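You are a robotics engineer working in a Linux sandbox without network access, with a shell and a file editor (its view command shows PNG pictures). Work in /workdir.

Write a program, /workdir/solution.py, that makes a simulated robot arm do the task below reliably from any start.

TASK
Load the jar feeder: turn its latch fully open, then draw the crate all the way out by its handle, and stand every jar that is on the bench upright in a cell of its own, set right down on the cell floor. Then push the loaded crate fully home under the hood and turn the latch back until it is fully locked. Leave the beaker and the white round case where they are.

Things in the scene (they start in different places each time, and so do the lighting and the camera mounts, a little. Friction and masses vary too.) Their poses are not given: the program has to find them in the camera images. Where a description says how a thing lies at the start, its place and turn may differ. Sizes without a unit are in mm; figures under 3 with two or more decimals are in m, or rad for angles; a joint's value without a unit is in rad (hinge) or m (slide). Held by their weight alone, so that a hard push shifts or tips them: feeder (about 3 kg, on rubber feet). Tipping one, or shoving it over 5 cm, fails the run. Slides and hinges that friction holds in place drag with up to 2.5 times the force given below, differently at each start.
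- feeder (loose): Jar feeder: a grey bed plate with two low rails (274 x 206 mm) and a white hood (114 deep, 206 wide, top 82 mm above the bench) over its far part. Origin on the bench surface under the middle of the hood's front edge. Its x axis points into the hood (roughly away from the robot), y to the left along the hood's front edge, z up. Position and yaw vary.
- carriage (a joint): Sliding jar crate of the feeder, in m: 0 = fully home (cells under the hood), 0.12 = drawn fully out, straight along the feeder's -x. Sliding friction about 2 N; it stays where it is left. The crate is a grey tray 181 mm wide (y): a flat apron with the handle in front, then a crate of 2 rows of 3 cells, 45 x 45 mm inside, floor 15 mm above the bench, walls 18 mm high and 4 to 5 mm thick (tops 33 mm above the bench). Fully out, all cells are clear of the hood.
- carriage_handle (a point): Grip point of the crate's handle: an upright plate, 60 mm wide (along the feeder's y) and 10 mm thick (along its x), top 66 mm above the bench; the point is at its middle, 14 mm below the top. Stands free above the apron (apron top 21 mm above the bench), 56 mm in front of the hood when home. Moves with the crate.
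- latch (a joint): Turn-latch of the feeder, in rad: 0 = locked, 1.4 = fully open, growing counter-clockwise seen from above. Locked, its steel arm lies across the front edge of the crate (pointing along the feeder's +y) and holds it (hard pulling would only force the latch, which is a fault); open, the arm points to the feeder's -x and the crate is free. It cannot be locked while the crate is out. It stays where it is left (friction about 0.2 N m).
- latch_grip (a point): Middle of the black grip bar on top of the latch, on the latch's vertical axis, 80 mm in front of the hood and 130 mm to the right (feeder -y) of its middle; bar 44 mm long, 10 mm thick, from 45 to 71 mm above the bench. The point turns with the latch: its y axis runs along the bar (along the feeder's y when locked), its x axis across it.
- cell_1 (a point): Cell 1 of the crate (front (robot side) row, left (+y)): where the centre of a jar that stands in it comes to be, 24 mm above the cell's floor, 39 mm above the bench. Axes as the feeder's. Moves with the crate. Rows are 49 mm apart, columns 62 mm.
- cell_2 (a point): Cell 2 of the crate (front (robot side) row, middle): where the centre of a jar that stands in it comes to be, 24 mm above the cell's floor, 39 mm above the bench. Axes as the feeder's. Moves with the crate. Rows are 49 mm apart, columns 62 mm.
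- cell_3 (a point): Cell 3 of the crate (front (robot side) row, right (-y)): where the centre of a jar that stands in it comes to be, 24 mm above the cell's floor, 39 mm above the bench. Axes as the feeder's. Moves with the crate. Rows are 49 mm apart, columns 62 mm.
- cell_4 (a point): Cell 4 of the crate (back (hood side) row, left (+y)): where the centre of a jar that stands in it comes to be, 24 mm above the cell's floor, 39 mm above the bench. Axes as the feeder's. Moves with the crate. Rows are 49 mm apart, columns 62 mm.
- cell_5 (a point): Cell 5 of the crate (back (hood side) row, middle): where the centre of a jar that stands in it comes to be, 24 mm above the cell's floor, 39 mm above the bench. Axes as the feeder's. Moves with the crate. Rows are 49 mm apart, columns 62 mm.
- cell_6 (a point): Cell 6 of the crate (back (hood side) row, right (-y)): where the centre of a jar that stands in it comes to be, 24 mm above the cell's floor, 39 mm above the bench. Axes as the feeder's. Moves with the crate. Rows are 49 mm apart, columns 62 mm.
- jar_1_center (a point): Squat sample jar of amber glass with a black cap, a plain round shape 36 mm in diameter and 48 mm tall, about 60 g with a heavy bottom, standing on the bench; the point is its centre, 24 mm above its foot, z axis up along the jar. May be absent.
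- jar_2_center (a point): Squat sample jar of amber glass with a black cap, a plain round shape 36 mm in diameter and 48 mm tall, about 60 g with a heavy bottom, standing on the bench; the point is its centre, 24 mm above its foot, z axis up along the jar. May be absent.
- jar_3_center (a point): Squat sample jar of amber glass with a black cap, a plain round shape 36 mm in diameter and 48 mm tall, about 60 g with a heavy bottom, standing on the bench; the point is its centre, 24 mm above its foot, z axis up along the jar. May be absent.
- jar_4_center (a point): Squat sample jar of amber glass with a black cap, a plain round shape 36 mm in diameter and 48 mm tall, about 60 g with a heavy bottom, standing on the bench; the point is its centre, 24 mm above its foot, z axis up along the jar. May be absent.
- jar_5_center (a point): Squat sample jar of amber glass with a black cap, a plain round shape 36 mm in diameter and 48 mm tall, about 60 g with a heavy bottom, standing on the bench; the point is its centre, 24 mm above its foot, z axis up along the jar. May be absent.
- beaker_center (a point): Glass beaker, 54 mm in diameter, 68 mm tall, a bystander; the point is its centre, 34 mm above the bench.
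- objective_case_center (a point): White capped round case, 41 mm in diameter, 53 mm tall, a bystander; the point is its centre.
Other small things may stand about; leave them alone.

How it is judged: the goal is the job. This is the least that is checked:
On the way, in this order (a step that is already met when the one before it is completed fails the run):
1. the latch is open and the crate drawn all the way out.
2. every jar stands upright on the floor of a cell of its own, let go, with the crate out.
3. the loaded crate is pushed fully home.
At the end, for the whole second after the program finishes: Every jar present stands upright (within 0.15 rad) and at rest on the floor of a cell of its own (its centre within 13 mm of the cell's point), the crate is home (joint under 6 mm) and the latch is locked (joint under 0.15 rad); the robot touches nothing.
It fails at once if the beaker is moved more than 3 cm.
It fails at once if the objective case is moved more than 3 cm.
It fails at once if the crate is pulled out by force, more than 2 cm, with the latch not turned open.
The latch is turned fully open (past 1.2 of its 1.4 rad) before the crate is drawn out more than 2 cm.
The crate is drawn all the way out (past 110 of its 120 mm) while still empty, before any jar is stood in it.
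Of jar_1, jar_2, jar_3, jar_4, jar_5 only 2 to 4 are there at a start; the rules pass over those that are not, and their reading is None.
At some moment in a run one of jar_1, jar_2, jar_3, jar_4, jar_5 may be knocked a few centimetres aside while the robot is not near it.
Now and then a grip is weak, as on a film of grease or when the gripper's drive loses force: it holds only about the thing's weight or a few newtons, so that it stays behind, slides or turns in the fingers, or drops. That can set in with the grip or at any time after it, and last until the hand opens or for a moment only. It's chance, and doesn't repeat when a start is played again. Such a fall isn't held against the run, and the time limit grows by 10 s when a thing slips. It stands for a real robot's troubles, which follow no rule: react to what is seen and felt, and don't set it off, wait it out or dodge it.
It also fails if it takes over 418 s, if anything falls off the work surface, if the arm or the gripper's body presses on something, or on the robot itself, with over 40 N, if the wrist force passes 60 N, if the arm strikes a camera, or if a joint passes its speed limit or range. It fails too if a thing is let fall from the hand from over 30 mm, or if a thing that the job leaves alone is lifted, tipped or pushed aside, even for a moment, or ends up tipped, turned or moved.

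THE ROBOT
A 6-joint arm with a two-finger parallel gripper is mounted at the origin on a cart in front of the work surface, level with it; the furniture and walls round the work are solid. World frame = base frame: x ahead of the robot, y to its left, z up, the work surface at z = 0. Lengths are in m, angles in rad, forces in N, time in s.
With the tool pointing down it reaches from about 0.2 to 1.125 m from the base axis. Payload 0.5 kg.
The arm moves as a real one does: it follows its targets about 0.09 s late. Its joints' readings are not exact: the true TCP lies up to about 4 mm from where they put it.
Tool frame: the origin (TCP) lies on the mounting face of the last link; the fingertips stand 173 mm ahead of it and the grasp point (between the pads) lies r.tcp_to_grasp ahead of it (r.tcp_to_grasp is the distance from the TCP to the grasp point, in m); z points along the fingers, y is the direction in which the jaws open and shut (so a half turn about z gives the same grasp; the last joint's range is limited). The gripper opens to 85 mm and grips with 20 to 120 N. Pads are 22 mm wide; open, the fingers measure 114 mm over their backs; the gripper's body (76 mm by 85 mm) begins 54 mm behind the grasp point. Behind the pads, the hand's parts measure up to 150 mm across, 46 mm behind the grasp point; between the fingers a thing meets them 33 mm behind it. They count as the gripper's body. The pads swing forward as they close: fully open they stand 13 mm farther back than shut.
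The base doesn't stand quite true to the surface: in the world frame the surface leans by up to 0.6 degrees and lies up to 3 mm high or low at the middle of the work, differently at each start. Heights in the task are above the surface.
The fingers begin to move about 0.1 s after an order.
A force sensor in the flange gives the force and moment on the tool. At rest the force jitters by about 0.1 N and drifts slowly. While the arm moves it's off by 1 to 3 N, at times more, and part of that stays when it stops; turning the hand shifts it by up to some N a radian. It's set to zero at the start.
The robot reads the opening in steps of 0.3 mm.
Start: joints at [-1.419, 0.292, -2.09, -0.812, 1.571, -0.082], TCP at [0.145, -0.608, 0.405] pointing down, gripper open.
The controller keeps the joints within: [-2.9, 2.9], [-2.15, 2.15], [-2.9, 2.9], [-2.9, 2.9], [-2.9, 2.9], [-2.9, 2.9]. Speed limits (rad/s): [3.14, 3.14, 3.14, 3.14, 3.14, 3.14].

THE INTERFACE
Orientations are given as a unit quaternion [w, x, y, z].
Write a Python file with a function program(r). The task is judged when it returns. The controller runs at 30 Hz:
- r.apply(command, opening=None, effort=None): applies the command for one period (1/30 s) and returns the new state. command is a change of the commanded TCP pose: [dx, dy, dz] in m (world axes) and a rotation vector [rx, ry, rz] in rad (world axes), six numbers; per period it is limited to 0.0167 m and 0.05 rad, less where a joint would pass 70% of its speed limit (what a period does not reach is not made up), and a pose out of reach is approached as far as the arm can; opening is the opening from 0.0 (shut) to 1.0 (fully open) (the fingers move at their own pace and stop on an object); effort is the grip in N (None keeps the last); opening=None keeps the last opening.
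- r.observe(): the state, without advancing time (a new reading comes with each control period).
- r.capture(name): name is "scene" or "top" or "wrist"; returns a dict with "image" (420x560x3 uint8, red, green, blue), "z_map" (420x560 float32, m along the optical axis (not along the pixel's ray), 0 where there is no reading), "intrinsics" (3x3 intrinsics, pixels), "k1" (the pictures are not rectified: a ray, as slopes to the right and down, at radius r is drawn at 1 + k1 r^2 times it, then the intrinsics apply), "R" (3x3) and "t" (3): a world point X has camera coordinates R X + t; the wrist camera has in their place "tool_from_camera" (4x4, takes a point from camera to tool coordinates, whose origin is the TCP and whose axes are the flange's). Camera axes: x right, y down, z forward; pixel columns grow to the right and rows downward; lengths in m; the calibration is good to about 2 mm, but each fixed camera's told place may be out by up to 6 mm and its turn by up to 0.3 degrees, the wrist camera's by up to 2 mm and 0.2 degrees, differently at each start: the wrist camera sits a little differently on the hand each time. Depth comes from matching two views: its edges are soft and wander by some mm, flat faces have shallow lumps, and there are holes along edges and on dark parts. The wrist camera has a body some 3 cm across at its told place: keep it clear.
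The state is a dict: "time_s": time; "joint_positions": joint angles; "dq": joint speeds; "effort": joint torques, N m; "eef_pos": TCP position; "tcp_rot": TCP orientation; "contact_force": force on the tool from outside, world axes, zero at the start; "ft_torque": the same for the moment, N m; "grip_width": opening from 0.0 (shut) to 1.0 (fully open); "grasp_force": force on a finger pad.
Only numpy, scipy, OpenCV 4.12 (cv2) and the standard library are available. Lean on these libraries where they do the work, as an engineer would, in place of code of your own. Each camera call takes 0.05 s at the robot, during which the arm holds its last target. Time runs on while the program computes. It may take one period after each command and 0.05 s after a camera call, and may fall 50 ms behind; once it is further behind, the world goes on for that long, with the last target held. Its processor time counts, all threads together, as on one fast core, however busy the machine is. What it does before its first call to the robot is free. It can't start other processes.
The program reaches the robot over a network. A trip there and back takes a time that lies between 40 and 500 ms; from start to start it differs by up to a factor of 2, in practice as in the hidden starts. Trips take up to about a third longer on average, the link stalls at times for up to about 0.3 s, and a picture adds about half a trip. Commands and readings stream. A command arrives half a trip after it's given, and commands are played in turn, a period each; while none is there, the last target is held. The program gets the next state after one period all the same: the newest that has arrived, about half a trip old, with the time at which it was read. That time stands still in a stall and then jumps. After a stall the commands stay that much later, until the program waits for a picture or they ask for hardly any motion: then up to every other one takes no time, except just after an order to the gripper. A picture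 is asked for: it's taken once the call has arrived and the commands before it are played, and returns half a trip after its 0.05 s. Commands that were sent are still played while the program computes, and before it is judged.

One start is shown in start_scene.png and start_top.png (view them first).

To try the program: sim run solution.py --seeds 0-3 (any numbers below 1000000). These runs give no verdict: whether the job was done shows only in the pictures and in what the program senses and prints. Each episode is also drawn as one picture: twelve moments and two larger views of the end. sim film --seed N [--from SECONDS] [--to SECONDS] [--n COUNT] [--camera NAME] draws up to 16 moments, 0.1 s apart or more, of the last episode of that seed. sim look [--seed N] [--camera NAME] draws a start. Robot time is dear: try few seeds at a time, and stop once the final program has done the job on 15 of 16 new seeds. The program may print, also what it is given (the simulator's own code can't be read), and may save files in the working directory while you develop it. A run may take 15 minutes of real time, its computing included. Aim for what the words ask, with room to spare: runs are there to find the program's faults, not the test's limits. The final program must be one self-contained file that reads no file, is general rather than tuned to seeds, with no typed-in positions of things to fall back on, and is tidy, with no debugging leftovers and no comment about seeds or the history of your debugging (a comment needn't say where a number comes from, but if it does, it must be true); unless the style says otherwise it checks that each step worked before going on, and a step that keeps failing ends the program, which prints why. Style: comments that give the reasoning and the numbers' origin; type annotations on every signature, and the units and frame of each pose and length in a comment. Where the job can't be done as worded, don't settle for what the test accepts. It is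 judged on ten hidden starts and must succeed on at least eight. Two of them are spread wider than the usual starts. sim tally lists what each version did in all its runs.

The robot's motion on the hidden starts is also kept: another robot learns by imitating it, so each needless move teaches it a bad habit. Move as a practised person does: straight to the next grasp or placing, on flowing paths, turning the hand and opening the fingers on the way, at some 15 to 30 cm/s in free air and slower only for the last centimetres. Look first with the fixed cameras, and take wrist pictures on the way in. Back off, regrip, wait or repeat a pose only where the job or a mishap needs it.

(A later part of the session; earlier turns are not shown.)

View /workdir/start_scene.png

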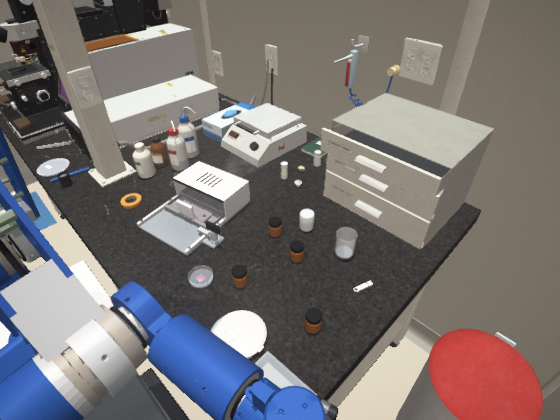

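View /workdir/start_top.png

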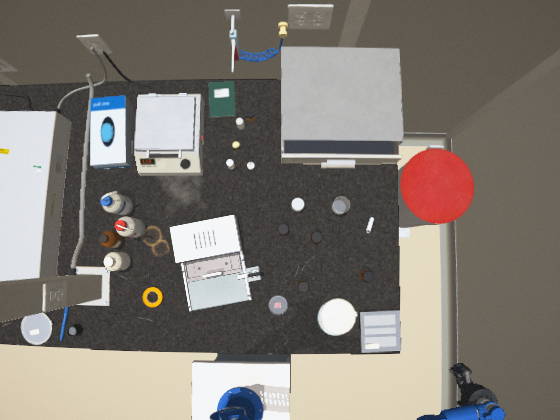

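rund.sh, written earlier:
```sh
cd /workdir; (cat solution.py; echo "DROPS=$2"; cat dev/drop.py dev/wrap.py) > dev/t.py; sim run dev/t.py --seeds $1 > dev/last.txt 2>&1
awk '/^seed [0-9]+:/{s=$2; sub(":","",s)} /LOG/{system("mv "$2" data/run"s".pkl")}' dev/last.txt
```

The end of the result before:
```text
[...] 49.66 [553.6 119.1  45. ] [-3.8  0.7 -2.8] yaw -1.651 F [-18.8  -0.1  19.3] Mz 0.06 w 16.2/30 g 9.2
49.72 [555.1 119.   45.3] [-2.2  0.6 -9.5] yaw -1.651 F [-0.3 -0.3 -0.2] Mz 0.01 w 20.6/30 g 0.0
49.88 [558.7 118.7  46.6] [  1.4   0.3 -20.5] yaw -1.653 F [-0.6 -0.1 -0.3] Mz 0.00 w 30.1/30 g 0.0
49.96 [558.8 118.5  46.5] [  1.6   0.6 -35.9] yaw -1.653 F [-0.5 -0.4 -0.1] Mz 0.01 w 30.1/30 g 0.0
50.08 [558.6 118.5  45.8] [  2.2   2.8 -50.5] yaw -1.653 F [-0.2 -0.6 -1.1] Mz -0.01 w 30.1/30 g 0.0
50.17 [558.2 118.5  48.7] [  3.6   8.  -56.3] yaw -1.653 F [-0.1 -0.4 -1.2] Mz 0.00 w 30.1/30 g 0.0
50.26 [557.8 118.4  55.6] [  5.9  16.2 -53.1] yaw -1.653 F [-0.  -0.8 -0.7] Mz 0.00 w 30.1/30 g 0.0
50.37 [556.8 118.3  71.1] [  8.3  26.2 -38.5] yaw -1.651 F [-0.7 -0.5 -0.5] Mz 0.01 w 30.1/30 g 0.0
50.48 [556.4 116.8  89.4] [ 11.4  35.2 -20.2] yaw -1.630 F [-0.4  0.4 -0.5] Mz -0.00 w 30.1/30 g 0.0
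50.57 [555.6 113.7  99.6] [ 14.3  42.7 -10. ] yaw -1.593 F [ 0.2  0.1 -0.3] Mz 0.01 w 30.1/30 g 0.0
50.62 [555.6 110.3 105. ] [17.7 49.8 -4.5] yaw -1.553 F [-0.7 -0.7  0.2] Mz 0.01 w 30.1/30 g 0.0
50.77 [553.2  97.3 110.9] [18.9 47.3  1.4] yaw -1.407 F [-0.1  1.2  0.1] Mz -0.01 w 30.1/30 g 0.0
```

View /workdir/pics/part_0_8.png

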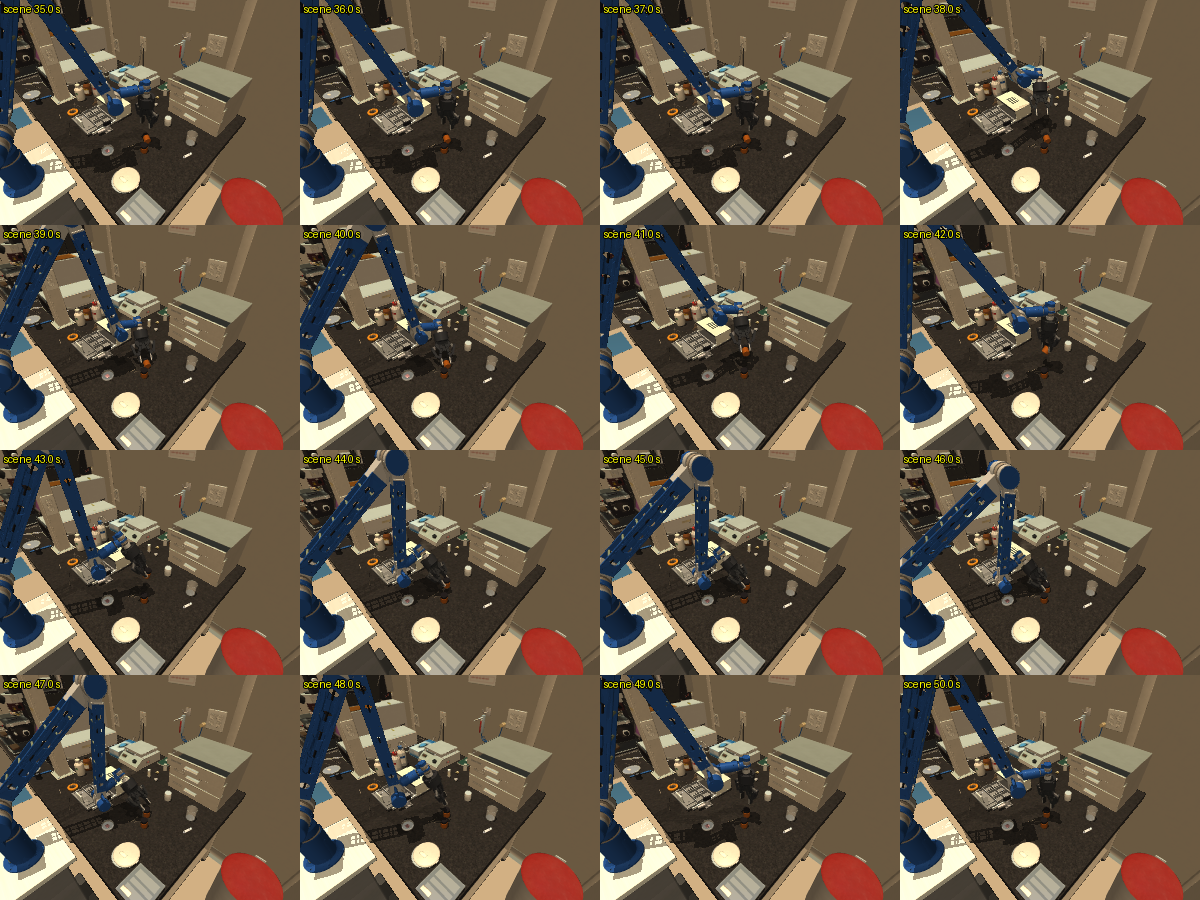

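```bash
cd /workdir; python3 - <<'E'
import sys; sys.path.insert(0,'dev'); from ed import Ed
e=Ed()
e.rep("PAD_HALF_WIDTH = 0.011\n","""PAD_HALF_WIDTH = 0.011
# Fitted to logged joint angles and poses (m): shoulder height, the arm plane's offset from the
# base axis, TCP to wrist centre, and wrist centre to joint 4.
SHOULDER_Z, ARM_OFFSET, WRIST_BACK, WRIST_LINK = 0.242, 0.051, 0.038, 0.147
""")
e.between("def clearance(","# ================================ Seeing",'''def hand_room(pose: Array, obstacles: Array) -> float:
    """Room (m) between world points and the hand, open for a jar, as it sinks from hover to a pose."""
    rotation = hand_rotation(pose).as_matrix()
    points = (obstacles - pose[:3]) @ rotation
    points = points[np.abs(points[:, 1]) < 0.085]
    # Upright, the sinking hand sweeps out longer boxes. Leaning, it is tested at several heights.
    longer, lifts = (0.0, np.arange(0, HOVER, 0.012)) if pose[4] else (HOVER, np.zeros(1))
    x, y, z = (points - lifts[:, None, None] * rotation[2]).transpose(2, 0, 1)
    pad = JAR_GAP / 2
    # Boxes round the hand as described: offset from the box's middle in tool x and y, its half
    # sizes, and how far behind the fingertips it begins and ends (m).
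    boxes = [(x, np.abs(y) - pad - 0.007, 0.011, 0.008, 0.0, 0.040),  # fingers
             (x, y, 0.020, pad + 0.033, 0.040, 0.070),  # finger links
             (x, y, 0.038, 0.070, 0.070, TIP),  # body and knuckles
             (x - 0.072, y + 0.023, 0.020, 0.020, 0.120, 0.165),  # camera
             (x, y, 0.055, 0.055, TIP, 0.260)]  # wrist
    room = np.min([np.linalg.norm(np.maximum([np.abs(u) - half_u, np.abs(v) - half_v,
                                              np.maximum(z + begin, -z - end - longer)], 0), axis=0)
                   for u, v, half_u, half_v, begin, end in boxes], axis=(0, 1))
    return float(np.partition(np.r_[room, [1.0] * 3], 2)[2])  # two stray points do not count


def forearm_room(pose: Array, obstacles: Array) -> float:
    """Room (m) round joint 4, which swings down and in when the hand leans towards the base."""
    wrist, fingers = backed_off(pose, TIP + WRIST_BACK)[:3], hand_rotation(pose).apply(UP)
    bearing = np.arctan2(wrist[1], wrist[0]) - np.arcsin(ARM_OFFSET / np.hypot(*wrist[:2]))
    link = np.cross([-np.sin(bearing), np.cos(bearing), 0], fingers)
    joint = wrist + WRIST_LINK * link / np.linalg.norm(link)
    if np.hypot(joint[:2] @ spin(bearing)[:, 0], joint[2] - SHOULDER_Z) < 0.17:
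        return 0.0  # the elbow's limit is at 0.156 m
    distance = np.hypot(apart(obstacles, joint), np.maximum(joint[2] - obstacles[:, 2], 0))
    return float(distance.min(initial=joint[2]) - 0.08)  # a generous guess at the housing's radius


def roomiest(options: Sequence[tuple[Array, float]], obstacles: Array) -> tuple[Array, float]:
    """Of (hand pose, cost in m of room) pairs, the best pose and the room (m) it has.

    Room beyond 12 mm, about the top camera's error, is not worth any extra motion."""
    best, best_room, best_value = options[0][0], 0.0, -np.inf
    for pose, cost in sorted(options, key=lambda option: option[1]):
        if 0.012 - cost <= best_value:
            break
        nearby = obstacles[apart(obstacles, pose) < 0.38]
        room = min(hand_room(pose, nearby), forearm_room(pose, nearby))
        if room >= MIN_ROOM and min(room, 0.012) - cost > best_value:
            best, best_room, best_value = pose, room, min(room, 0.012) - cost
    return best, best_room


''')
e.rep("UP = np.array([0.0, 0.0, 1.0])\n_rays","_rays")
e.rep("def spin(yaw","UP = np.array([0.0, 0.0, 1.0])\n\n\ndef spin(yaw")
e.between("MAX_PLACING_PITCH = ","TRIES =",'''# How far the hand may lean (rad): to take a jar, to put it in a cell, where it would crowd the
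# hood and the other jars, and to stand it on the bench, where its body comes down to 2 cm.
MAX_GRASP_PITCH, MAX_CELL_PITCH, MAX_BENCH_PITCH = 0.8, 0.35, 1.0
MIN_ROOM = 0.002  # between the hand and anything else; the hand's outline is drawn on the large side
''')
e.s=e.s.replace("MAX_PLACING_PITCH","MAX_CELL_PITCH")
e.rep("OVERTRAVEL = 0.005","OVERTRAVEL = 0.004")
e.rep("if room < 0.001:","if room < MIN_ROOM:")
e.rep("level: float) -> Array:\n        \"\"\"`picture` redrawn on a level grid round a flat pose (half extents and height in m).\"\"\"","level: float,\n                 beyond: float = 0.0) -> Array:\n        \"\"\"`picture` redrawn on a level grid round a flat pose (half extents and height in m).\n\n        What lies outside the picture gets the value `beyond`.\"\"\"")
e.rep("                         cv2.INTER_LINEAR)","                         cv2.INTER_LINEAR, borderValue=beyond)")
e.rep('''            over, glass = (view.overhead(picture, self.cell(number), (0.008, 0.008), level)
                           for picture in (view.height - level, amber))
''','''            over = view.overhead(view.height, self.cell(number), (0.008, 0.008), level, np.nan) - level
            glass = view.overhead(amber, self.cell(number), (0.008, 0.008), level)
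''')
e.between('                DEBUG and print("   cell", number',"            elif np.median(over)",'''                DEBUG and print("   cell", number, round(low * 1e3, 1), round(high * 1e3, 1))
''')
e.between("    def reach(self","    def arrive(",'''    def reach(self, goal: Array) -> None:
        """Sink to a hand pose, slowly over the last centimetre."""
        change = goal - self.pose
        # A small correction is made while sinking, a large one before the fingers are among things.
        small = np.linalg.norm(change[:2]) < 0.03 and np.linalg.norm(change[3:]) < 0.2
        self.move([(at_z(goal, self.pose[2] - 0.02 * small), NEAR), (at_z(goal, goal[2] + 0.008), NEAR),
                   (goal, SLOW)], 0.4)

''')
e.rep("self.arm.reach(grasp, 0.008)","self.arm.reach(grasp)"); e.rep("self.arm.reach(grasp, 0.010)","self.arm.reach(grasp)"); e.rep("0.0], 0.008)\n\n    def run_along","0.0])\n\n    def run_along")
e.rep('''        self.looks += 1
        self.pose = self.pose + np.clip(self.measured() - self.pose, -0.003, 0.003) / self.looks
''','''        # A large difference means that a command was cut short at a limit, and is taken up whole.
        self.looks += 1
        error = self.measured() - self.pose
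        self.pose = self.pose + error / (self.looks if np.linalg.norm(error[:3]) < 0.008 else 1)
''')
e.between("        # The jaws must be square","    @staticmethod",'''        # The jaws must be square to the jar's lean. What the hand's pitch does not meet of that
        # lean now must be met on setting down, at the price of one or two more grasps.
        towards, options = np.arctan2(jar.axis[1], jar.axis[0]), []
        for heading in self.headings(jar.centre, towards, np.pi):
            lean = jar.tilt() * np.sign(np.cos(heading - towards))
            for share, raised in product((1.0, 0.75, 0.5, 0.0), (0.0, 0.008)):
                pitch = share * np.clip(lean, -MAX_GRASP_PITCH, MAX_GRASP_PITCH)
                askew = abs(lean - pitch)
                if askew > np.pi / 2 + MAX_BENCH_PITCH:
                    continue
                # Across the jar's axis the tips must pass it, for the pads to hold the widest part.
                pose = backed_off(np.r_[jar.centre + raised * jar.axis, heading, pitch], -0.007 * np.sin(askew))
                regrasps = int(askew > MAX_CELL_PITCH - 0.05) + int(askew > MAX_BENCH_PITCH - 0.05)
                options.append((pose, 0.006 * regrasps + 0.001 * (abs(heading - yaw) + askew) + 0.3 * raised))
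        return roomiest(options, obstacles)

''')
e.rep("where[0])) < 2.0]","where[0])) < 2.2]")
e.between("        pitch, rest = upright_pitch(held)","    def set_down(",'''        pitch, rest = upright_pitch(held), JAR_LENGTH / 2
        if abs(pitch) < 0.03:  # under 1 mm at the foot, and the jar rights itself when let go
            pitch = 0.0
        roomy_at = pitch
        if abs(pitch) > MAX_BENCH_PITCH:  # lay it down, turned so that a better grasp has room
            roomy_at = -np.sign(pitch) * MAX_GRASP_PITCH
            pitch, rest = pitch - np.sign(pitch) * np.pi / 2, JAR_RADIUS

        if number is not None:
            spot, rest = self.cell(number), rest + CELL_FLOOR  # its yaw puts the jaws along the row
        else:
            here = self.arm.pose
            options = [(np.r_[free[:2], self.view.bench(free) + rest, yaw, roomy_at],
                        0.02 * apart(free, here) + 0.001 * abs(yaw - here[3]))
                       for free in self.cleared for yaw in self.headings(free, here[3], 0.4)
                       if all(apart(free, jar.centre) > 0.05 for jar in self.waiting)]
            pose, room = roomiest(options, self.obstacles()) if options else (here, 0.0)
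            if room < MIN_ROOM:
                raise Failure("no room to set a jar down on the bench")
            spot = pose[[0, 1, 3]]
        pose = np.r_[spot[:2], self.view.bench(spot) + rest, spot[2], pitch]
        return pose - np.r_[hand_rotation(pose).apply(held.centre), 0, 0]

''')
e.rep("(at_z(goal, goal[2] - 0.0003), SLOW)],\n                    0.3,","(goal, SLOW)], 0.3,\n                   ")
e.rep("goal[2] - 0.005), 0.004)]","goal[2] - 0.004), 0.003)]")
e.between("        # Get in line before the walls","        if arm.move([(at_z(goal, goal[2] + POISE","""        # Get in line above the walls. If the floor is not felt where it was seen, creep on: the arm
        # was measured to give about 10 N a mm. No threshold is under the sensor's 3 N error.
""")
e.between("        axes = [UP] +","        return jar if np.median",'''        axes = [UP] + [Rotation.from_euler("yz", angles).apply(UP)
                       for angles in product((0.8, 1.6), np.arange(5) * 0.4 * np.pi)]
        fits = [fit_jar(Jar(spot + 0.012 * ray + 0.008 * axis, axis), glass, cap) for axis in axes]
        jar, _ = min(fits, key=lambda fit: fit[1])
        DEBUG and print("   fits", [(round(c * 1e6), round(j.tilt(), 2)) for j, c in sorted(fits, key=lambda f: f[1])], len(glass), len(cap))
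''')
e.save()
E
cat > dev/f.py <<'E'
from bias import *
import time
S.DEBUG=True
import io,contextlib
for f,ks in (('drop0',(4,5)),('drop1',(4,6,7,9)),('drop8',(4,8,10))):
  with contextlib.redirect_stdout(io.StringIO()): V=views(f'data/{f}.pkl')
  for k in ks:
    v=V[k]
    for s in v.amber_spots():
        t=time.time(); j=v.fallen_jar(s); t=time.time()-t
        print(f,k,s.round(3),j and (j.centre.round(4),j.axis.round(2)),'%.2f'%t)
E
python3 dev/f.py
```

```text
   fits [(280, 2.51), (280, 2.51), (282, 0.64), (331, 2.34), (337, 2.28), (344, 2.28), (362, 2.09), (385, 1.88), (403, 1.57), (467, 1.39), (491, 2.45)] 157 101
drop0 4 [0.451 0.021 0.055] (array([0.4465, 0.0156, 0.0374]), array([-0.03,  0.59, -0.81])) 0.26
   fits [(182, 0.64), (182, 0.64), (182, 0.64), (182, 0.64), (182, 0.64), (182, 0.64), (182, 0.64), (183, 0.64), (304, 0.78), (430, 0.83), (452, 0.86)] 156 101
drop0 5 [0.444 0.02  0.054] (array([0.4476, 0.0056, 0.0489]), array([ 0.06, -0.59,  0.8 ])) 0.20
   fits [(57, 1.58), (57, 1.58), (57, 1.58), (57, 1.58), (58, 1.57), (153, 1.47), (154, 1.49), (165, 1.62), (177, 1.56), (370, 0.77), (448, 1.48)] 158 107
drop1 4 [ 0.567 -0.158  0.035] (array([ 0.5732, -0.1592,  0.0198]), array([ 0.79, -0.61, -0.01])) 0.17
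   fits [(40, 0.02), (40, 0.02), (40, 0.02), (40, 0.02), (40, 0.02), (40, 0.02), (41, 0.03), (41, 0.03), (44, 0.03), (47, 0.04), (48, 0.03)] 156 106
drop1 4 [ 0.557 -0.28   0.023] (array([ 0.5418, -0.2879,  0.0262]), array([-0.01, -0.02,  1.  ])) 0.14
   fits [(55, 1.58), (55, 1.58), (55, 1.58), (139, 1.46), (168, 1.53), (175, 1.65), (345, 0.84), (345, 0.84), (345, 0.83), (345, 0.83), (435, 0.42)] 157 113
drop1 6 [ 0.57  -0.148  0.034] (array([ 0.5738, -0.1591,  0.0197]), array([ 0.8 , -0.6 , -0.01])) 0.12
   fits [(116, 0.01), (116, 0.01), (116, 0.01), (116, 0.01), (116, 0.02), (116, 0.02), (117, 0.03), (119, 0.03), (120, 0.03), (120, 0.04), (124, 0.04)] 158 104
drop1 6 [0.545 0.01  0.039] (array([0.5293, 0.0179, 0.0423]), array([-0.  ,  0.01,  1.  ])) 0.16
   fits [(49, 1.58), (49, 1.58), (49, 1.58), (136, 1.48), (161, 1.55), (172, 1.65), (345, 0.65), (345, 0.65), (345, 0.65), (345, 0.65), (402, 0.54)] 152 117
drop1 7 [ 0.571 -0.152  0.035] (array([ 0.5743, -0.1598,  0.0195]), array([ 0.8 , -0.6 , -0.01])) 0.13
   fits [(169, 0.0), (169, 0.0), (169, 0.0), (169, 0.0), (169, 0.0), (169, 0.0), (171, 0.03), (172, 0.03), (174, 0.03), (178, 0.07), (182, 0.07)] 159 103
drop1 7 [0.541 0.005 0.039] (array([0.5292, 0.0178, 0.0423]), array([ 0., -0.,  1.])) 0.13
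   fits [(44, 1.58), (44, 1.58), (44, 1.58), (44, 1.58), (45, 1.57), (140, 1.49), (154, 1.5), (156, 1.58), (167, 1.57), (363, 0.84), (447, 0.64)] 158 111
drop1 9 [ 0.504 -0.202  0.034] (array([ 0.5082, -0.2066,  0.0185]), array([ 0.8 , -0.6 , -0.01])) 0.19
   fits [(85, 0.0), (85, 0.0), (85, 0.0), (85, 0.0), (85, 0.0), (85, 0.0), (87, 0.03), (88, 0.03), (88, 0.03), (89, 0.03), (89, 0.03)] 167 105
drop1 9 [0.533 0.003 0.039] (array([0.5293, 0.0178, 0.0409]), array([0., 0., 1.])) 0.13
   fits [(49, 1.57), (49, 1.57), (49, 1.57), (49, 1.57), (49, 1.57), (306, 1.48), (366, 0.57), (366, 0.57), (372, 0.47), (372, 0.47), (382, 1.13)] 159 114
drop8 4 [ 0.532 -0.044  0.035] (array([ 0.534 , -0.037 ,  0.0194]), array([ 0.5 ,  0.87, -0.  ])) 0.20
   fits [(49, 0.01), (49, 0.01), (49, 0.01), (49, 0.01), (49, 0.01), (49, 0.01), (51, 0.03), (52, 0.03), (54, 0.04), (56, 0.04), (62, 0.03)] 165 144
drop8 4 [ 0.478 -0.236  0.022] (array([ 0.4711, -0.2509,  0.0295]), array([0.01, 0.01, 1.  ])) 0.17
   fits [(45, 1.57), (45, 1.57), (45, 1.57), (45, 1.57), (45, 1.57), (305, 1.52), (366, 0.62), (366, 0.62), (374, 0.55), (375, 0.58), (378, 1.2)] 161 114
drop8 8 [ 0.53  -0.217  0.036] (array([ 0.53  , -0.2099,  0.0207]), array([0.48, 0.87, 0.  ])) 0.18
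   fits [(388, 1.19), (389, 0.26), (389, 1.24), (389, 1.2), (393, 0.32), (404, 0.82), (406, 0.95), (406, 0.95), (406, 0.96), (406, 0.69), (413, 0.26)] 164 105
drop8 8 [ 0.487 -0.242  0.023] None 0.21
   fits [(50, 1.57), (50, 1.57), (50, 1.57), (50, 1.57), (50, 1.57), (292, 1.61), (355, 0.67), (356, 0.62), (357, 0.57), (359, 0.58), (372, 1.1)] 157 105
drop8 10 [ 0.527 -0.216  0.034] (array([ 0.5276, -0.2073,  0.0188]), array([ 0.48,  0.88, -0.  ])) 0.16
   fits [(375, 1.31), (375, 1.31), (375, 1.31), (376, 1.3), (376, 1.3), (377, 1.25), (381, 0.51), (381, 0.52), (382, 0.49), (405, 0.36), (416, 0.5)] 154 101
drop8 10 [ 0.484 -0.243  0.022] None 0.21
```

```bash
cd /workdir; python3 - <<'E'
import sys; sys.path.insert(0,'dev'); from ed import Ed
e=Ed()
e.between("        near = (np.linalg.norm(self.points - np.float32(spot)","        ray = (spot",'''        distance, amber = np.linalg.norm(self.points - np.float32(spot), axis=-1), self.amber()
        glass = thin(self.points[amber & (distance < 0.028)], 150)
        # The cap: near, dark, and high enough not to be a shadow on what the jar rests on.
        black = self.brightness < np.median(self.brightness[np.abs(self.height) < self.noise]) + 40
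        cap = thin(self.points[black & ~amber & ~self.hand & self.smooth() & (distance < 0.045)
                               & (self.points[..., 2] > spot[2] - 0.015)], 100)
''')
e.rep("        jar, _ = min(fits, key=lambda fit: fit[1])\n","        # Its bottom being heavy, a jar is believed to be cap down only on clear evidence.\n        jar, _ = min(fits, key=lambda fit: fit[1] * (1.5 if fit[0].tilt() > 1.9 else 1.0))\n")
e.save()
E
python3 dev/f.py | cut -c1-130;  bash dev/rund.sh 0-1 "[.14,None,None,None,.06]"; grep -vE "hood \[|look t=|crate \[|cell [0-9]|rails|slide|latch [0-9]" dev/last.txt
```

```text
   fits [(54, 0.65), (54, 0.65), (54, 0.65), (54, 0.65), (54, 0.65), (54, 0.65), (54, 0.65), (54, 0.65), (54, 0.65), (200, 0.63), 
drop0 4 [0.451 0.021 0.055] (array([0.447 , 0.0063, 0.0497]), array([ 0.04, -0.6 ,  0.8 ])) 0.16
   fits [(38, 0.64), (38, 0.64), (38, 0.64), (38, 0.64), (38, 0.64), (38, 0.64), (38, 0.64), (38, 0.64), (38, 0.64), (203, 0.73), 
drop0 5 [0.444 0.02  0.054] (array([0.4475, 0.0056, 0.0489]), array([ 0.06, -0.59,  0.8 ])) 0.17
   fits [(43, 1.58), (43, 1.58), (43, 1.58), (43, 1.58), (138, 1.48), (140, 1.47), (152, 1.64), (162, 1.53), (361, 0.63), (361, 0.
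drop1 4 [ 0.567 -0.158  0.035] (array([ 0.5733, -0.1592,  0.0198]), array([ 0.79, -0.61, -0.01])) 0.22
   fits [(40, 0.02), (40, 0.02), (40, 0.02), (40, 0.02), (40, 0.02), (40, 0.02), (41, 0.03), (41, 0.03), (44, 0.03), (46, 0.04), (
drop1 4 [ 0.557 -0.28   0.023] (array([ 0.5418, -0.2879,  0.0262]), array([-0.01, -0.02,  1.  ])) 0.14
   fits [(47, 1.58), (47, 1.58), (47, 1.58), (125, 1.49), (147, 1.52), (168, 1.62), (333, 0.77), (334, 0.77), (334, 0.76), (334, 0
drop1 6 [ 0.57  -0.148  0.034] (array([ 0.5738, -0.159 ,  0.0197]), array([ 0.8 , -0.6 , -0.01])) 0.15
   fits [(116, 0.02), (116, 0.02), (116, 0.02), (116, 0.02), (116, 0.02), (116, 0.02), (117, 0.03), (118, 0.03), (120, 0.03), (121
drop1 6 [0.545 0.01  0.039] (array([0.5293, 0.0179, 0.0423]), array([-0.  ,  0.02,  1.  ])) 0.15
   fits [(36, 1.58), (36, 1.58), (36, 1.58), (138, 1.47), (165, 1.6), (167, 1.56), (344, 0.7), (344, 0.7), (344, 0.7), (344, 0.7),
drop1 7 [ 0.571 -0.152  0.035] (array([ 0.5743, -0.1599,  0.0195]), array([ 0.8 , -0.6 , -0.01])) 0.20
   fits [(155, 0.02), (155, 0.02), (155, 0.02), (155, 0.02), (155, 0.02), (155, 0.02), (155, 0.03), (156, 0.03), (157, 0.03), (158
drop1 7 [0.541 0.005 0.039] (array([0.5291, 0.0177, 0.0423]), array([-0.01,  0.02,  1.  ])) 0.20
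   fits [(45, 1.59), (45, 1.59), (45, 1.59), (45, 1.59), (131, 1.5), (140, 1.58), (150, 1.49), (163, 1.61), (355, 0.72), (355, 0.7
drop1 9 [ 0.504 -0.202  0.034] (array([ 0.5081, -0.2066,  0.0187]), array([ 0.8 , -0.6 , -0.01])) 0.23
   fits [(68, 0.01), (68, 0.01), (68, 0.01), (68, 0.01), (68, 0.01), (68, 0.01), (70, 0.03), (70, 0.03), (71, 0.03), (72, 0.03), (
drop1 9 [0.533 0.003 0.039] (array([0.5294, 0.0178, 0.041 ]), array([0.  , 0.01, 1.  ])) 0.23
   fits [(40, 1.58), (40, 1.58), (40, 1.58), (40, 1.58), (277, 1.56), (360, 0.73), (361, 0.6), (364, 0.48), (364, 0.48), (365, 0.5
drop8 4 [ 0.532 -0.044  0.035] (array([ 0.5345, -0.0364,  0.0194]), array([ 0.49,  0.87, -0.01])) 0.20
   fits [(48, 0.0), (48, 0.0), (48, 0.0), (48, 0.0), (48, 0.0), (48, 0.0), (50, 0.03), (50, 0.03), (51, 0.03), (55, 0.04), (59, 0.
drop8 4 [ 0.478 -0.236  0.022] (array([ 0.471 , -0.2509,  0.0293]), array([-0.,  0.,  1.])) 0.24
   fits [(51, 1.57), (51, 1.57), (51, 1.57), (51, 1.57), (51, 1.57), (291, 1.61), (360, 0.6), (360, 0.6), (360, 0.6), (360, 0.6), 
drop8 8 [ 0.53  -0.217  0.036] (array([ 0.5301, -0.2096,  0.0206]), array([ 0.49,  0.87, -0.  ])) 0.21
   fits [(56, 0.02), (56, 0.02), (56, 0.02), (56, 0.02), (56, 0.02), (56, 0.02), (57, 0.03), (58, 0.03), (58, 0.03), (64, 0.05), (
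drop8 8 [ 0.487 -0.242  0.023] (array([ 0.4713, -0.251 ,  0.0272]), array([-0.02, -0.01,  1.  ])) 0.22
   fits [(39, 1.57), (39, 1.57), (39, 1.57), (39, 1.57), (39, 1.57), (274, 1.58), (339, 0.83), (344, 0.51), (344, 0.5), (345, 0.63
drop8 10 [ 0.527 -0.216  0.034] (array([ 0.5276, -0.2076,  0.0186]), array([0.48, 0.88, 0.  ])) 0.20
   fits [(50, 0.01), (50, 0.01), (50, 0.01), (50, 0.01), (50, 0.01), (50, 0.01), (52, 0.03), (53, 0.03), (55, 0.03), (55, 0.04), (
drop8 10 [ 0.484 -0.243  0.022] (array([ 0.4688, -0.2494,  0.0254]), array([-0.01,  0.  ,  1.  ])) 0.24
seed 0: ran (62.97 s, 0.57 s of it while the program computed)
  peaks (forces smoothed over 0.04 s; joint_speed as a share of its limit): {'wrist_N': 18.89, 'joint_speed': 0.49}
  printed:
    3 jars to load
      jar Jar(centre=array([ 0.44223719, -0.15151752,  0.02774688]), axis=array([0., 0., 1.])) moved [-2.  -2.  -1.5] grasp [ 0.442 -0.152  0.028  0.088  0.   ] 0.015165343328655177
      INJECT drop at [ 0.437 -0.     0.129  0.088  0.   ]
    a jar slipped from the fingers
       fits [(51, 0.65), (51, 0.65), (51, 0.65), (51, 0.65), (51, 0.65), (51, 0.65), (51, 0.65), (51, 0.65), (51, 0.65), (207, 0.63), (302, 0.69)] 153 101
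      jar Jar(centre=array([0.44828251, 0.0065452 , 0.04998409]), axis=array([ 0.04940965, -0.60449921,  0.79507194])) moved [ 17.  -66.3  26. ] grasp [ 0.448  0.007  0.049  1.652 -0.489] 0.006250954732949794
      held [-1.4 -0.3 -1.2] [-0.159  0.011 -0.987] 0.0003113078073810789
      set down [ 0.8  0.2  0.   0.4 -2.1] 0.0 8.147634343812832 23.519235849380493
      jar Jar(centre=array([ 0.53857052, -0.27851752,  0.02707704]), axis=array([0., 0., 1.])) moved [ 1.  -1.  -1.2] grasp [ 0.539 -0.279  0.027  0.087  0.   ] 0.029726349405806957
      held [-1.1 -0.1  3. ] [-0.006  0.002 -1.   ] 0.0003002222363771498
      set down [ 1.7 -0.   1.2  0.1 -6.1] 0.0 13.68134970011146 26.609027087688446
      jar Jar(centre=array([ 0.41590386, -0.40485085,  0.02649316]), axis=array([0., 0., 1.])) moved [ 1.  -2.  -1.2] grasp [ 0.416 -0.405  0.026  0.088  0.   ] 0.05370198906284342
      held [-1.6 -0.1 -0.7] [-0.008  0.012 -1.   ] 0.00033816095186487566
      set down [ 1.9 -0.1  1.4  0.4 -7.4] 0.0 16.78767389900073 23.041529059410095
    done: the jars are loaded, the crate is home and the latch is locked
    LOG data/r_102816.pkl
seed 1: ran (66.05 s, 1.23 s of it while the program computed)
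  peaks (forces smoothed over 0.04 s; joint_speed as a share of its limit): {'wrist_N': 16.23, 'joint_speed': 0.5}
  printed:
    2 jars to load
      jar Jar(centre=array([ 0.50896747, -0.20747891,  0.02591329]), axis=array([0., 0., 1.])) moved [ 1.  -3.   4.6] grasp [ 0.509 -0.207  0.026  0.14   0.   ] 0.01934076051244373
      INJECT drop at [ 0.517 -0.112  0.124  0.14   0.   ]
    a jar slipped from the fingers
      jar Jar(centre=array([ 0.5423008 , -0.28814557,  0.02581465]), axis=array([0., 0., 1.])) moved [-3.  -1.   5.2] grasp [ 0.542 -0.288  0.026  0.14   0.   ] 0.03215456901464144
      held [-1. -0. -1.] [ 0.009 -0.007 -1.   ] 0.0003101343047087809
      set down [ 1.3  0.8  0.6  1.9 -4.5] 0.0 9.860003139570829 22.968649864196777
    looking for a jar with the wrist camera
       fits [(43, 1.58), (43, 1.58), (43, 1.58), (131, 1.49), (150, 1.55), (167, 1.66), (349, 0.54), (349, 0.53), (349, 0.53), (349, 0.53), (404, 0.34)] 155 114
      jar Jar(centre=array([ 0.56619016, -0.14838775,  0.01820306]), axis=array([ 0.79829439, -0.60220545, -0.00864103])) moved [ 11.   -6.7 -17.4] grasp [ 0.564 -0.146  0.013 -0.646  0.6  ] 0.022979581616102945
      held [-3.3  0.1 -5.9] [ 0.834 -0.017 -0.552] 0.00032312967376366825
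      set down [ 0.5 -0.4  1.3  4.3 -5.4] 3.469446951953614e-15 8.15627402517259 22.654117941856384
      jar Jar(centre=array([ 0.51196747, -0.20747891,  0.02708042]), axis=array([0., 0., 1.])) moved [3.  0.  2.3] grasp [ 0.512 -0.207  0.027  0.138  0.   ] 0.04215254809624768
      held [-2.4 -0.2  0.9] [ 0.013  0.004 -1.   ] 0.00029290630068632556
      set down [ 1.4 -0.4  0.7 -0.5 -4.3] 0.0 10.336569359763931 22.635112702846527
    done: the jars are loaded, the crate is home and the latch is locked
    LOG data/r_107072.pkl
seed 0 drawn, picture: /workdir/pics/film_31_0.png
seed 1 drawn, picture: /workdir/pics/film_31_1.png
2 run
```

```bash
cd /workdir; python3 - <<'E'
import sys; sys.path.insert(0,'dev'); from ed import Ed
e=Ed()
e.rep('''    def turn_latch(self, angle: float) -> None:
        """From over the latch: grip the bar, turn it to `angle` (rad) and let go."""''','''    def turn_latch(self, angle: float) -> bool:
        """From over the latch: grip the bar, turn it to `angle` (rad) and let go.

        Says whether the pads stayed shut on the bar; one that stays behind spreads them."""''')
e.rep('''            self.arm.arrive()  # a bar that stayed behind has spread the fingers: know how far
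        self.arm.release(PLATE_GAP)
''','''            self.arm.arrive()
        followed = self.arm.holds(PLATE_THICKNESS)
        self.arm.release(PLATE_GAP)
        return followed
''')
e.between("    def unlatch(","    def draw_crate(",'''    def unlatch(self) -> None:
        """Open the latch, from over it; ends over the handle, where the latch is seen again."""
        for _ in range(TRIES):
            if self.turn_latch(LATCH_OPEN):
                self.hover_handle(0.0, -0.02)  # short of the handle, to keep the latch in the picture
                self.sight_feeder(turns=np.linspace(-0.045, 0.045, 7))  # the hood is seen nearly whole
                if self.latch_angle() > LATCH_OPEN - 0.1:
                    return
            print("the latch did not open fully")
            self.hover_latch(self.arm.pose[3] + np.pi / 2 - self.feeder[2])
        raise Failure("the latch will not open")

''')
e.between("    def next_cell(","    def crate_is_loaded(",'''    def next_cell(self) -> int:
        """The cell to fill next.

        The corners leave the fingers most room. Of them the ones nearest the latch's side are
        used, farthest first, so that no jar is carried over one that is already in."""
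        def drawbacks(number: int) -> tuple[bool, int]:
            """Whether the hand would be close to something, and the jars next to the fingers."""
            x, y, yaw = self.cell(number)
            pose = np.array([x, y, CELL_FLOOR + JAR_LENGTH / 2, yaw, 0.0])
            beside = sum(abs(n - number) == 1 and CELLS[n][0] == CELLS[number][0] for n in self.filled)
            return hand_room(pose, nearby) < 0.008, beside

        nearby = self.clutter[(apart(self.clutter, self.crate()) < 0.2) & (self.clutter[:, 2] > HOOD.level)]
        corners = [n for n in (4, 1, 6, 3) if n not in self.filled]
        to_come = max(1, self.jar_count - len(self.filled))
        return min(corners[-to_come:] + [n for n in (6, 3, 4, 1, 5, 2) if n not in self.filled], key=drawbacks)

''')
e.save()
E
cat >> dev/drop.py <<'E'
_mv=Arm.move; _cnt=dict(l=0,h=0)
def _move(self,legs,blend,stop=lambda:False,gap=None):
    if 'latch' in FAULTS and len(legs)==1 and abs(legs[0][0][3]-self.pose[3])>1 and blend==.4 and self.gap()<.015:
        _cnt['l']+=1
        if _cnt['l'] in (1,3):
            _mv(self,[((legs[0][0]+self.pose)/2,SLOW)],blend); _step(self,self.pose,.048); self.wait(.4); print('  INJECT latch slip')
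    return _mv(self,legs,blend,stop,gap)
Arm.move=_move
_rr=Job.run_along_rails
def _run(self,way,speed):
    _cnt['h']+=1
    if 'handle' in FAULTS and _cnt['h']==1: _step(self.arm,self.arm.pose,.034); self.arm.wait(.3); print('  INJECT handle slip')
    if 'short' in FAULTS and _cnt['h']==1: print('  INJECT short pull'); _rr(self,way+.014,speed); return way
    if 'handle' in FAULTS and way>0 and 'p' not in _cnt: _cnt['p']=1; print('  INJECT short push'); return _rr(self,way-.014,speed)
    return _rr(self,way,speed)
Job.run_along_rails=_run
E
sed -i 's/echo "DROPS=$2";/echo "DROPS=$2; FAULTS=\\"$3\\"";/' dev/rund.sh
F='hood \[|look t=|crate \[|cell [0-9]|fits|LOG'
bash dev/rund.sh 3 "[.12]" "latch handle"; grep -vE "$F" dev/last.txt; bash dev/rund.sh 5 "[None,.10,None,.04]" "short"; grep -vE "$F" dev/last.txt
```

```text
seed 3: ran (87.5 s, 0.9 s of it while the program computed)
  peaks (forces smoothed over 0.04 s; joint_speed as a share of its limit): {'wrist_N': 15.48, 'joint_speed': 0.51}
  printed:
    2 jars to load
      INJECT latch slip
    the latch did not open fully
      latch 1.4142328643798827 [-0.078992   -0.12992917]
      slide -0.0008963399156928856 -0.0011952045261859905 [0.61665426 0.05869755 0.06647647]
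      INJECT handle slip
      rails -0.12089633991569287 -0.12494390787484073 [ 5.52878747  0.9263233  -6.38763004] 0.033999999999999996
    the crate did not come all the way out
      slide 0.11113004934787751 -0.001799500137567521 [0.61665426 0.05869755 0.06647647]
      rails -0.008869950652122482 -0.0082223641402392 [ 10.45903091  -2.08534558 -10.66288297] 0.009475409836065573
      jar Jar(centre=array([ 0.4625383 , -0.36960764,  0.02157718]), axis=array([0., 0., 1.])) moved [ 2.  -1.  -1.6] grasp [ 0.463 -0.37   0.022  0.066  0.   ] 0.031905320815474314
      INJECT drop at [ 0.543 -0.117  0.123  0.066  0.   ]
    a jar slipped from the fingers
      jar Jar(centre=array([ 0.4015383 , -0.4452743 ,  0.02069188]), axis=array([0., 0., 1.])) moved [-3.  -2.  -2.1] grasp [ 0.402 -0.445  0.021  0.066  0.   ] 0.02654181972872664
      held [-1.   0.1 -0.1] [-0.019  0.003 -1.   ] 0.0003167489649222102
      set down [ 0.6  0.2  0.3  0.7 -1.7] 0.0 5.505190552523765 22.0010045170784
       WEAK hood 0.01 0.04
    looking for a jar with the wrist camera
    looking for a jar with the scene camera
      jar Jar(centre=array([ 0.53595385, -0.22946445,  0.01516113]), axis=array([0.09111983, 0.99580173, 0.00872303])) moved [ 7.5 10.6 -7.9] grasp [ 0.536 -0.233  0.012 -1.662 -0.8  ] 0.014690290933340795
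      held [ 0.3 -0.2 -4.4] [-0.693  0.001 -0.721] 0.0003434264072635831
      set down [0.4 0.1 0.1 0.  1.3] 0.0 4.605246498843204 23.901898562908173
      jar Jar(centre=array([ 0.4625383 , -0.36760764,  0.02195905]), axis=array([0., 0., 1.])) moved [0.  2.  0.5] grasp [ 0.463 -0.368  0.022  0.07   0.   ] 0.04117043327048775
      held [ 0.9 -0.2 -0.1] [-0.019  0.008 -1.   ] 0.0003249272366966753
      set down [ 0.9 -0.2  0.5 -0.2 -3. ] 0.0 9.13733634661207 22.34179526567459
      slide 0.11762181609869005 -0.0006648604273796104 [0.6160044  0.05944496 0.06668387]
      INJECT short push
      rails 0.10662181609869005 0.10591216749772674 [-5.16862986  5.23429334  1.51572738] 0.015885245901639342
      slide 0.015372682720422755 -0.0013153258562088005 [0.61748857 0.05715997 0.06668387]
    the crate stopped 15 mm from home
      slide 0.014646214723587049 0.0013091944158077217 [0.61748857 0.05715997 0.06668387]
      rails 0.017646214723587048 0.017604239654465476 [-10.23548868  -2.7870419    9.69828698] 0.015885245901639342
      slide -0.0002864116430282282 -0.0008651073575019805 [0.61654047 0.05670687 0.06668387]
      latch 0.031145820617675762 [-0.07875263 -0.13005572]
    done: the jars are loaded, the crate is home and the latch is locked
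seed 3 drawn, picture: /workdir/pics/film_32_3.png
1 run
seed 5: ran (83.03 s, 3.89 s of it while the program computed)
  peaks (forces smoothed over 0.04 s; joint_speed as a share of its limit): {'wrist_N': 20.57, 'joint_speed': 0.61}
  printed:
    2 jars to load
      latch 1.4087415313720704 [-0.07930096 -0.12979478]
      slide -0.0006538995504379239 -0.0018292378336190926 [0.61457855 0.13161761 0.04624121]
      INJECT short pull
      rails -0.10665389955043793 -0.10629387065822495 [ 3.50262061  8.38423032 10.62893428] 0.009475409836065573
      jar Jar(centre=array([ 0.46522621, -0.06449984,  0.02426668]), axis=array([0., 0., 1.])) moved [3.  0.  0.5] grasp [ 0.465 -0.064  0.024  0.046  0.   ] 0.02662856301275051
      held [-3.5  0.  -0.7] [-0.006  0.009 -1.   ] 0.0003178082733483259
      INJECT drop at [0.527 0.009 0.122 0.046 0.   ]
    a jar slipped from the fingers
    the crate has been shoved in
      slide 0.10562204888463023 0.0006455406546592759 [0.6161778  0.13052386 0.05095116]
      rails -0.01437795111536977 -0.01501244303396811 [11.0834382   0.87108508 -3.69689802] 0.009475409836065573
      jar Jar(centre=array([ 0.440591  , -0.07635206,  0.01704718]), axis=array([ 0.4079935 ,  0.91297274, -0.00469914])) moved [-43.2 -32.6  -7. ] grasp [ 0.44  -0.079  0.011  1.151  0.4  ] 0.021226456660234656
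      held [ 0.1 -0.  -7.1] [ 0.918  0.032 -0.395] 0.00031375951757931647
      set down [ 0.9 -0.2 -0.5  0.  -0.1] 0.0 7.178183368830509 23.052429012896027
      jar Jar(centre=array([ 0.46674409, -0.06333586,  0.01710684]), axis=array([ 0.62744236, -0.77844837, -0.01828153])) moved [ 1.5  1.2 -1.3] grasp [ 0.465 -0.061  0.014 -0.892  0.8  ] 0.019569182713635197
      held [-0.6  0.1 -6.3] [ 0.704 -0.002 -0.71 ] 0.0003452471812463217
      set down [ 0.2 -0.   0.4 -2.5 -1.7] 0.0 7.328028179507055 23.812100887298584
      jar Jar(centre=array([ 0.46722621, -0.06349984,  0.02547592]), axis=array([0., 0., 1.])) moved [2. 1. 3.] grasp [ 0.467 -0.063  0.025  0.051  0.   ] 0.027959289705489103
      held [-2.6  0.1  0.5] [-0.012  0.    -1.   ] 0.00031804041091952964
      set down [ 0.6  0.5 -1.3  0.9 -0.8] -2.04878048780488 3.2343531231641536 23.133702278137207
      jar Jar(centre=array([ 0.47922621, -0.28849984,  0.02108412]), axis=array([0., 0., 1.])) moved [ 1.   0.  -0.7] grasp [ 0.479 -0.288  0.021  0.048  0.   ] 0.036444024425134794
      INJECT drop at [0.522 0.03  0.122 0.048 0.   ]
    a jar slipped from the fingers
      jar Jar(centre=array([0.52682341, 0.07004112, 0.04567425]), axis=array([-0.0175113 ,  0.80531391,  0.59258996])) moved [ 0.7  6.5 21.7] grasp [ 0.527  0.069  0.045 -1.549 -0.8  ] 0.0
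    no room for the fingers round a jar
      jar Jar(centre=array([0.52518156, 0.07208406, 0.04583546]), axis=array([-0.03007464,  0.80480181,  0.59278121])) moved [-1.6  2.   0.2] grasp [ 0.525  0.071  0.045 -1.533 -0.8  ] 0.0
    no room for the fingers round a jar
      jar Jar(centre=array([0.52570495, 0.07024985, 0.04536359]), axis=array([-0.0121559 ,  0.81070679,  0.58532618])) moved [ 0.5 -1.8 -0.5] grasp [ 0.526  0.07   0.045 -1.556 -0.8  ] 0.0
    no room for the fingers round a jar
      jar Jar(centre=array([0.52551939, 0.069363  , 0.04515488]), axis=array([-0.01027211,  0.80722604,  0.59015303])) moved [-0.2 -0.9 -0.2] grasp [ 0.526  0.069  0.044 -1.558 -0.8  ] 0.0
    no room for the fingers round a jar
      jar Jar(centre=array([0.52479154, 0.07010823, 0.04481828]), axis=array([-0.0193783 ,  0.8061543 ,  0.59138797])) moved [-0.7  0.7 -0.3] grasp [ 0.525  0.069  0.044 -1.547 -0.8  ] 0.0
    no room for the fingers round a jar
      jar Jar(centre=array([0.52557838, 0.07036088, 0.04526474]), axis=array([0.00584054, 0.7996994 , 0.60037219])) moved [0.8 0.3 0.4] grasp [ 0.526  0.07   0.045 -1.578 -0.8  ] 0.0
    no room for the fingers round a jar
      jar Jar(centre=array([0.5251855 , 0.07033863, 0.04506129]), axis=array([-0.0182809 ,  0.80486019,  0.59318284])) moved [-0.4 -0.  -0.2] grasp [ 0.525  0.07   0.044 -1.548 -0.8  ] 0.0
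    no room for the fingers round a jar
      jar Jar(centre=array([0.52535949, 0.07040566, 0.04528321]), axis=array([-0.01077489,  0.80275619,  0.59621003])) moved [0.2 0.1 0.2] grasp [ 0.525  0.07   0.045 -1.557 -0.8  ] 0.0
    no room for the fingers round a jar
      jar Jar(centre=array([0.52540927, 0.07015741, 0.04528677]), axis=array([-0.01099069,  0.80828444,  0.58868962])) moved [ 0.  -0.2  0. ] grasp [ 0.525  0.069  0.045 -1.557 -0.8  ] 0.0
    no room for the fingers round a jar
    stopped: the jars could not all be stood in the crate
seed 5 drawn, picture: /workdir/pics/film_33_5.png
1 run
```

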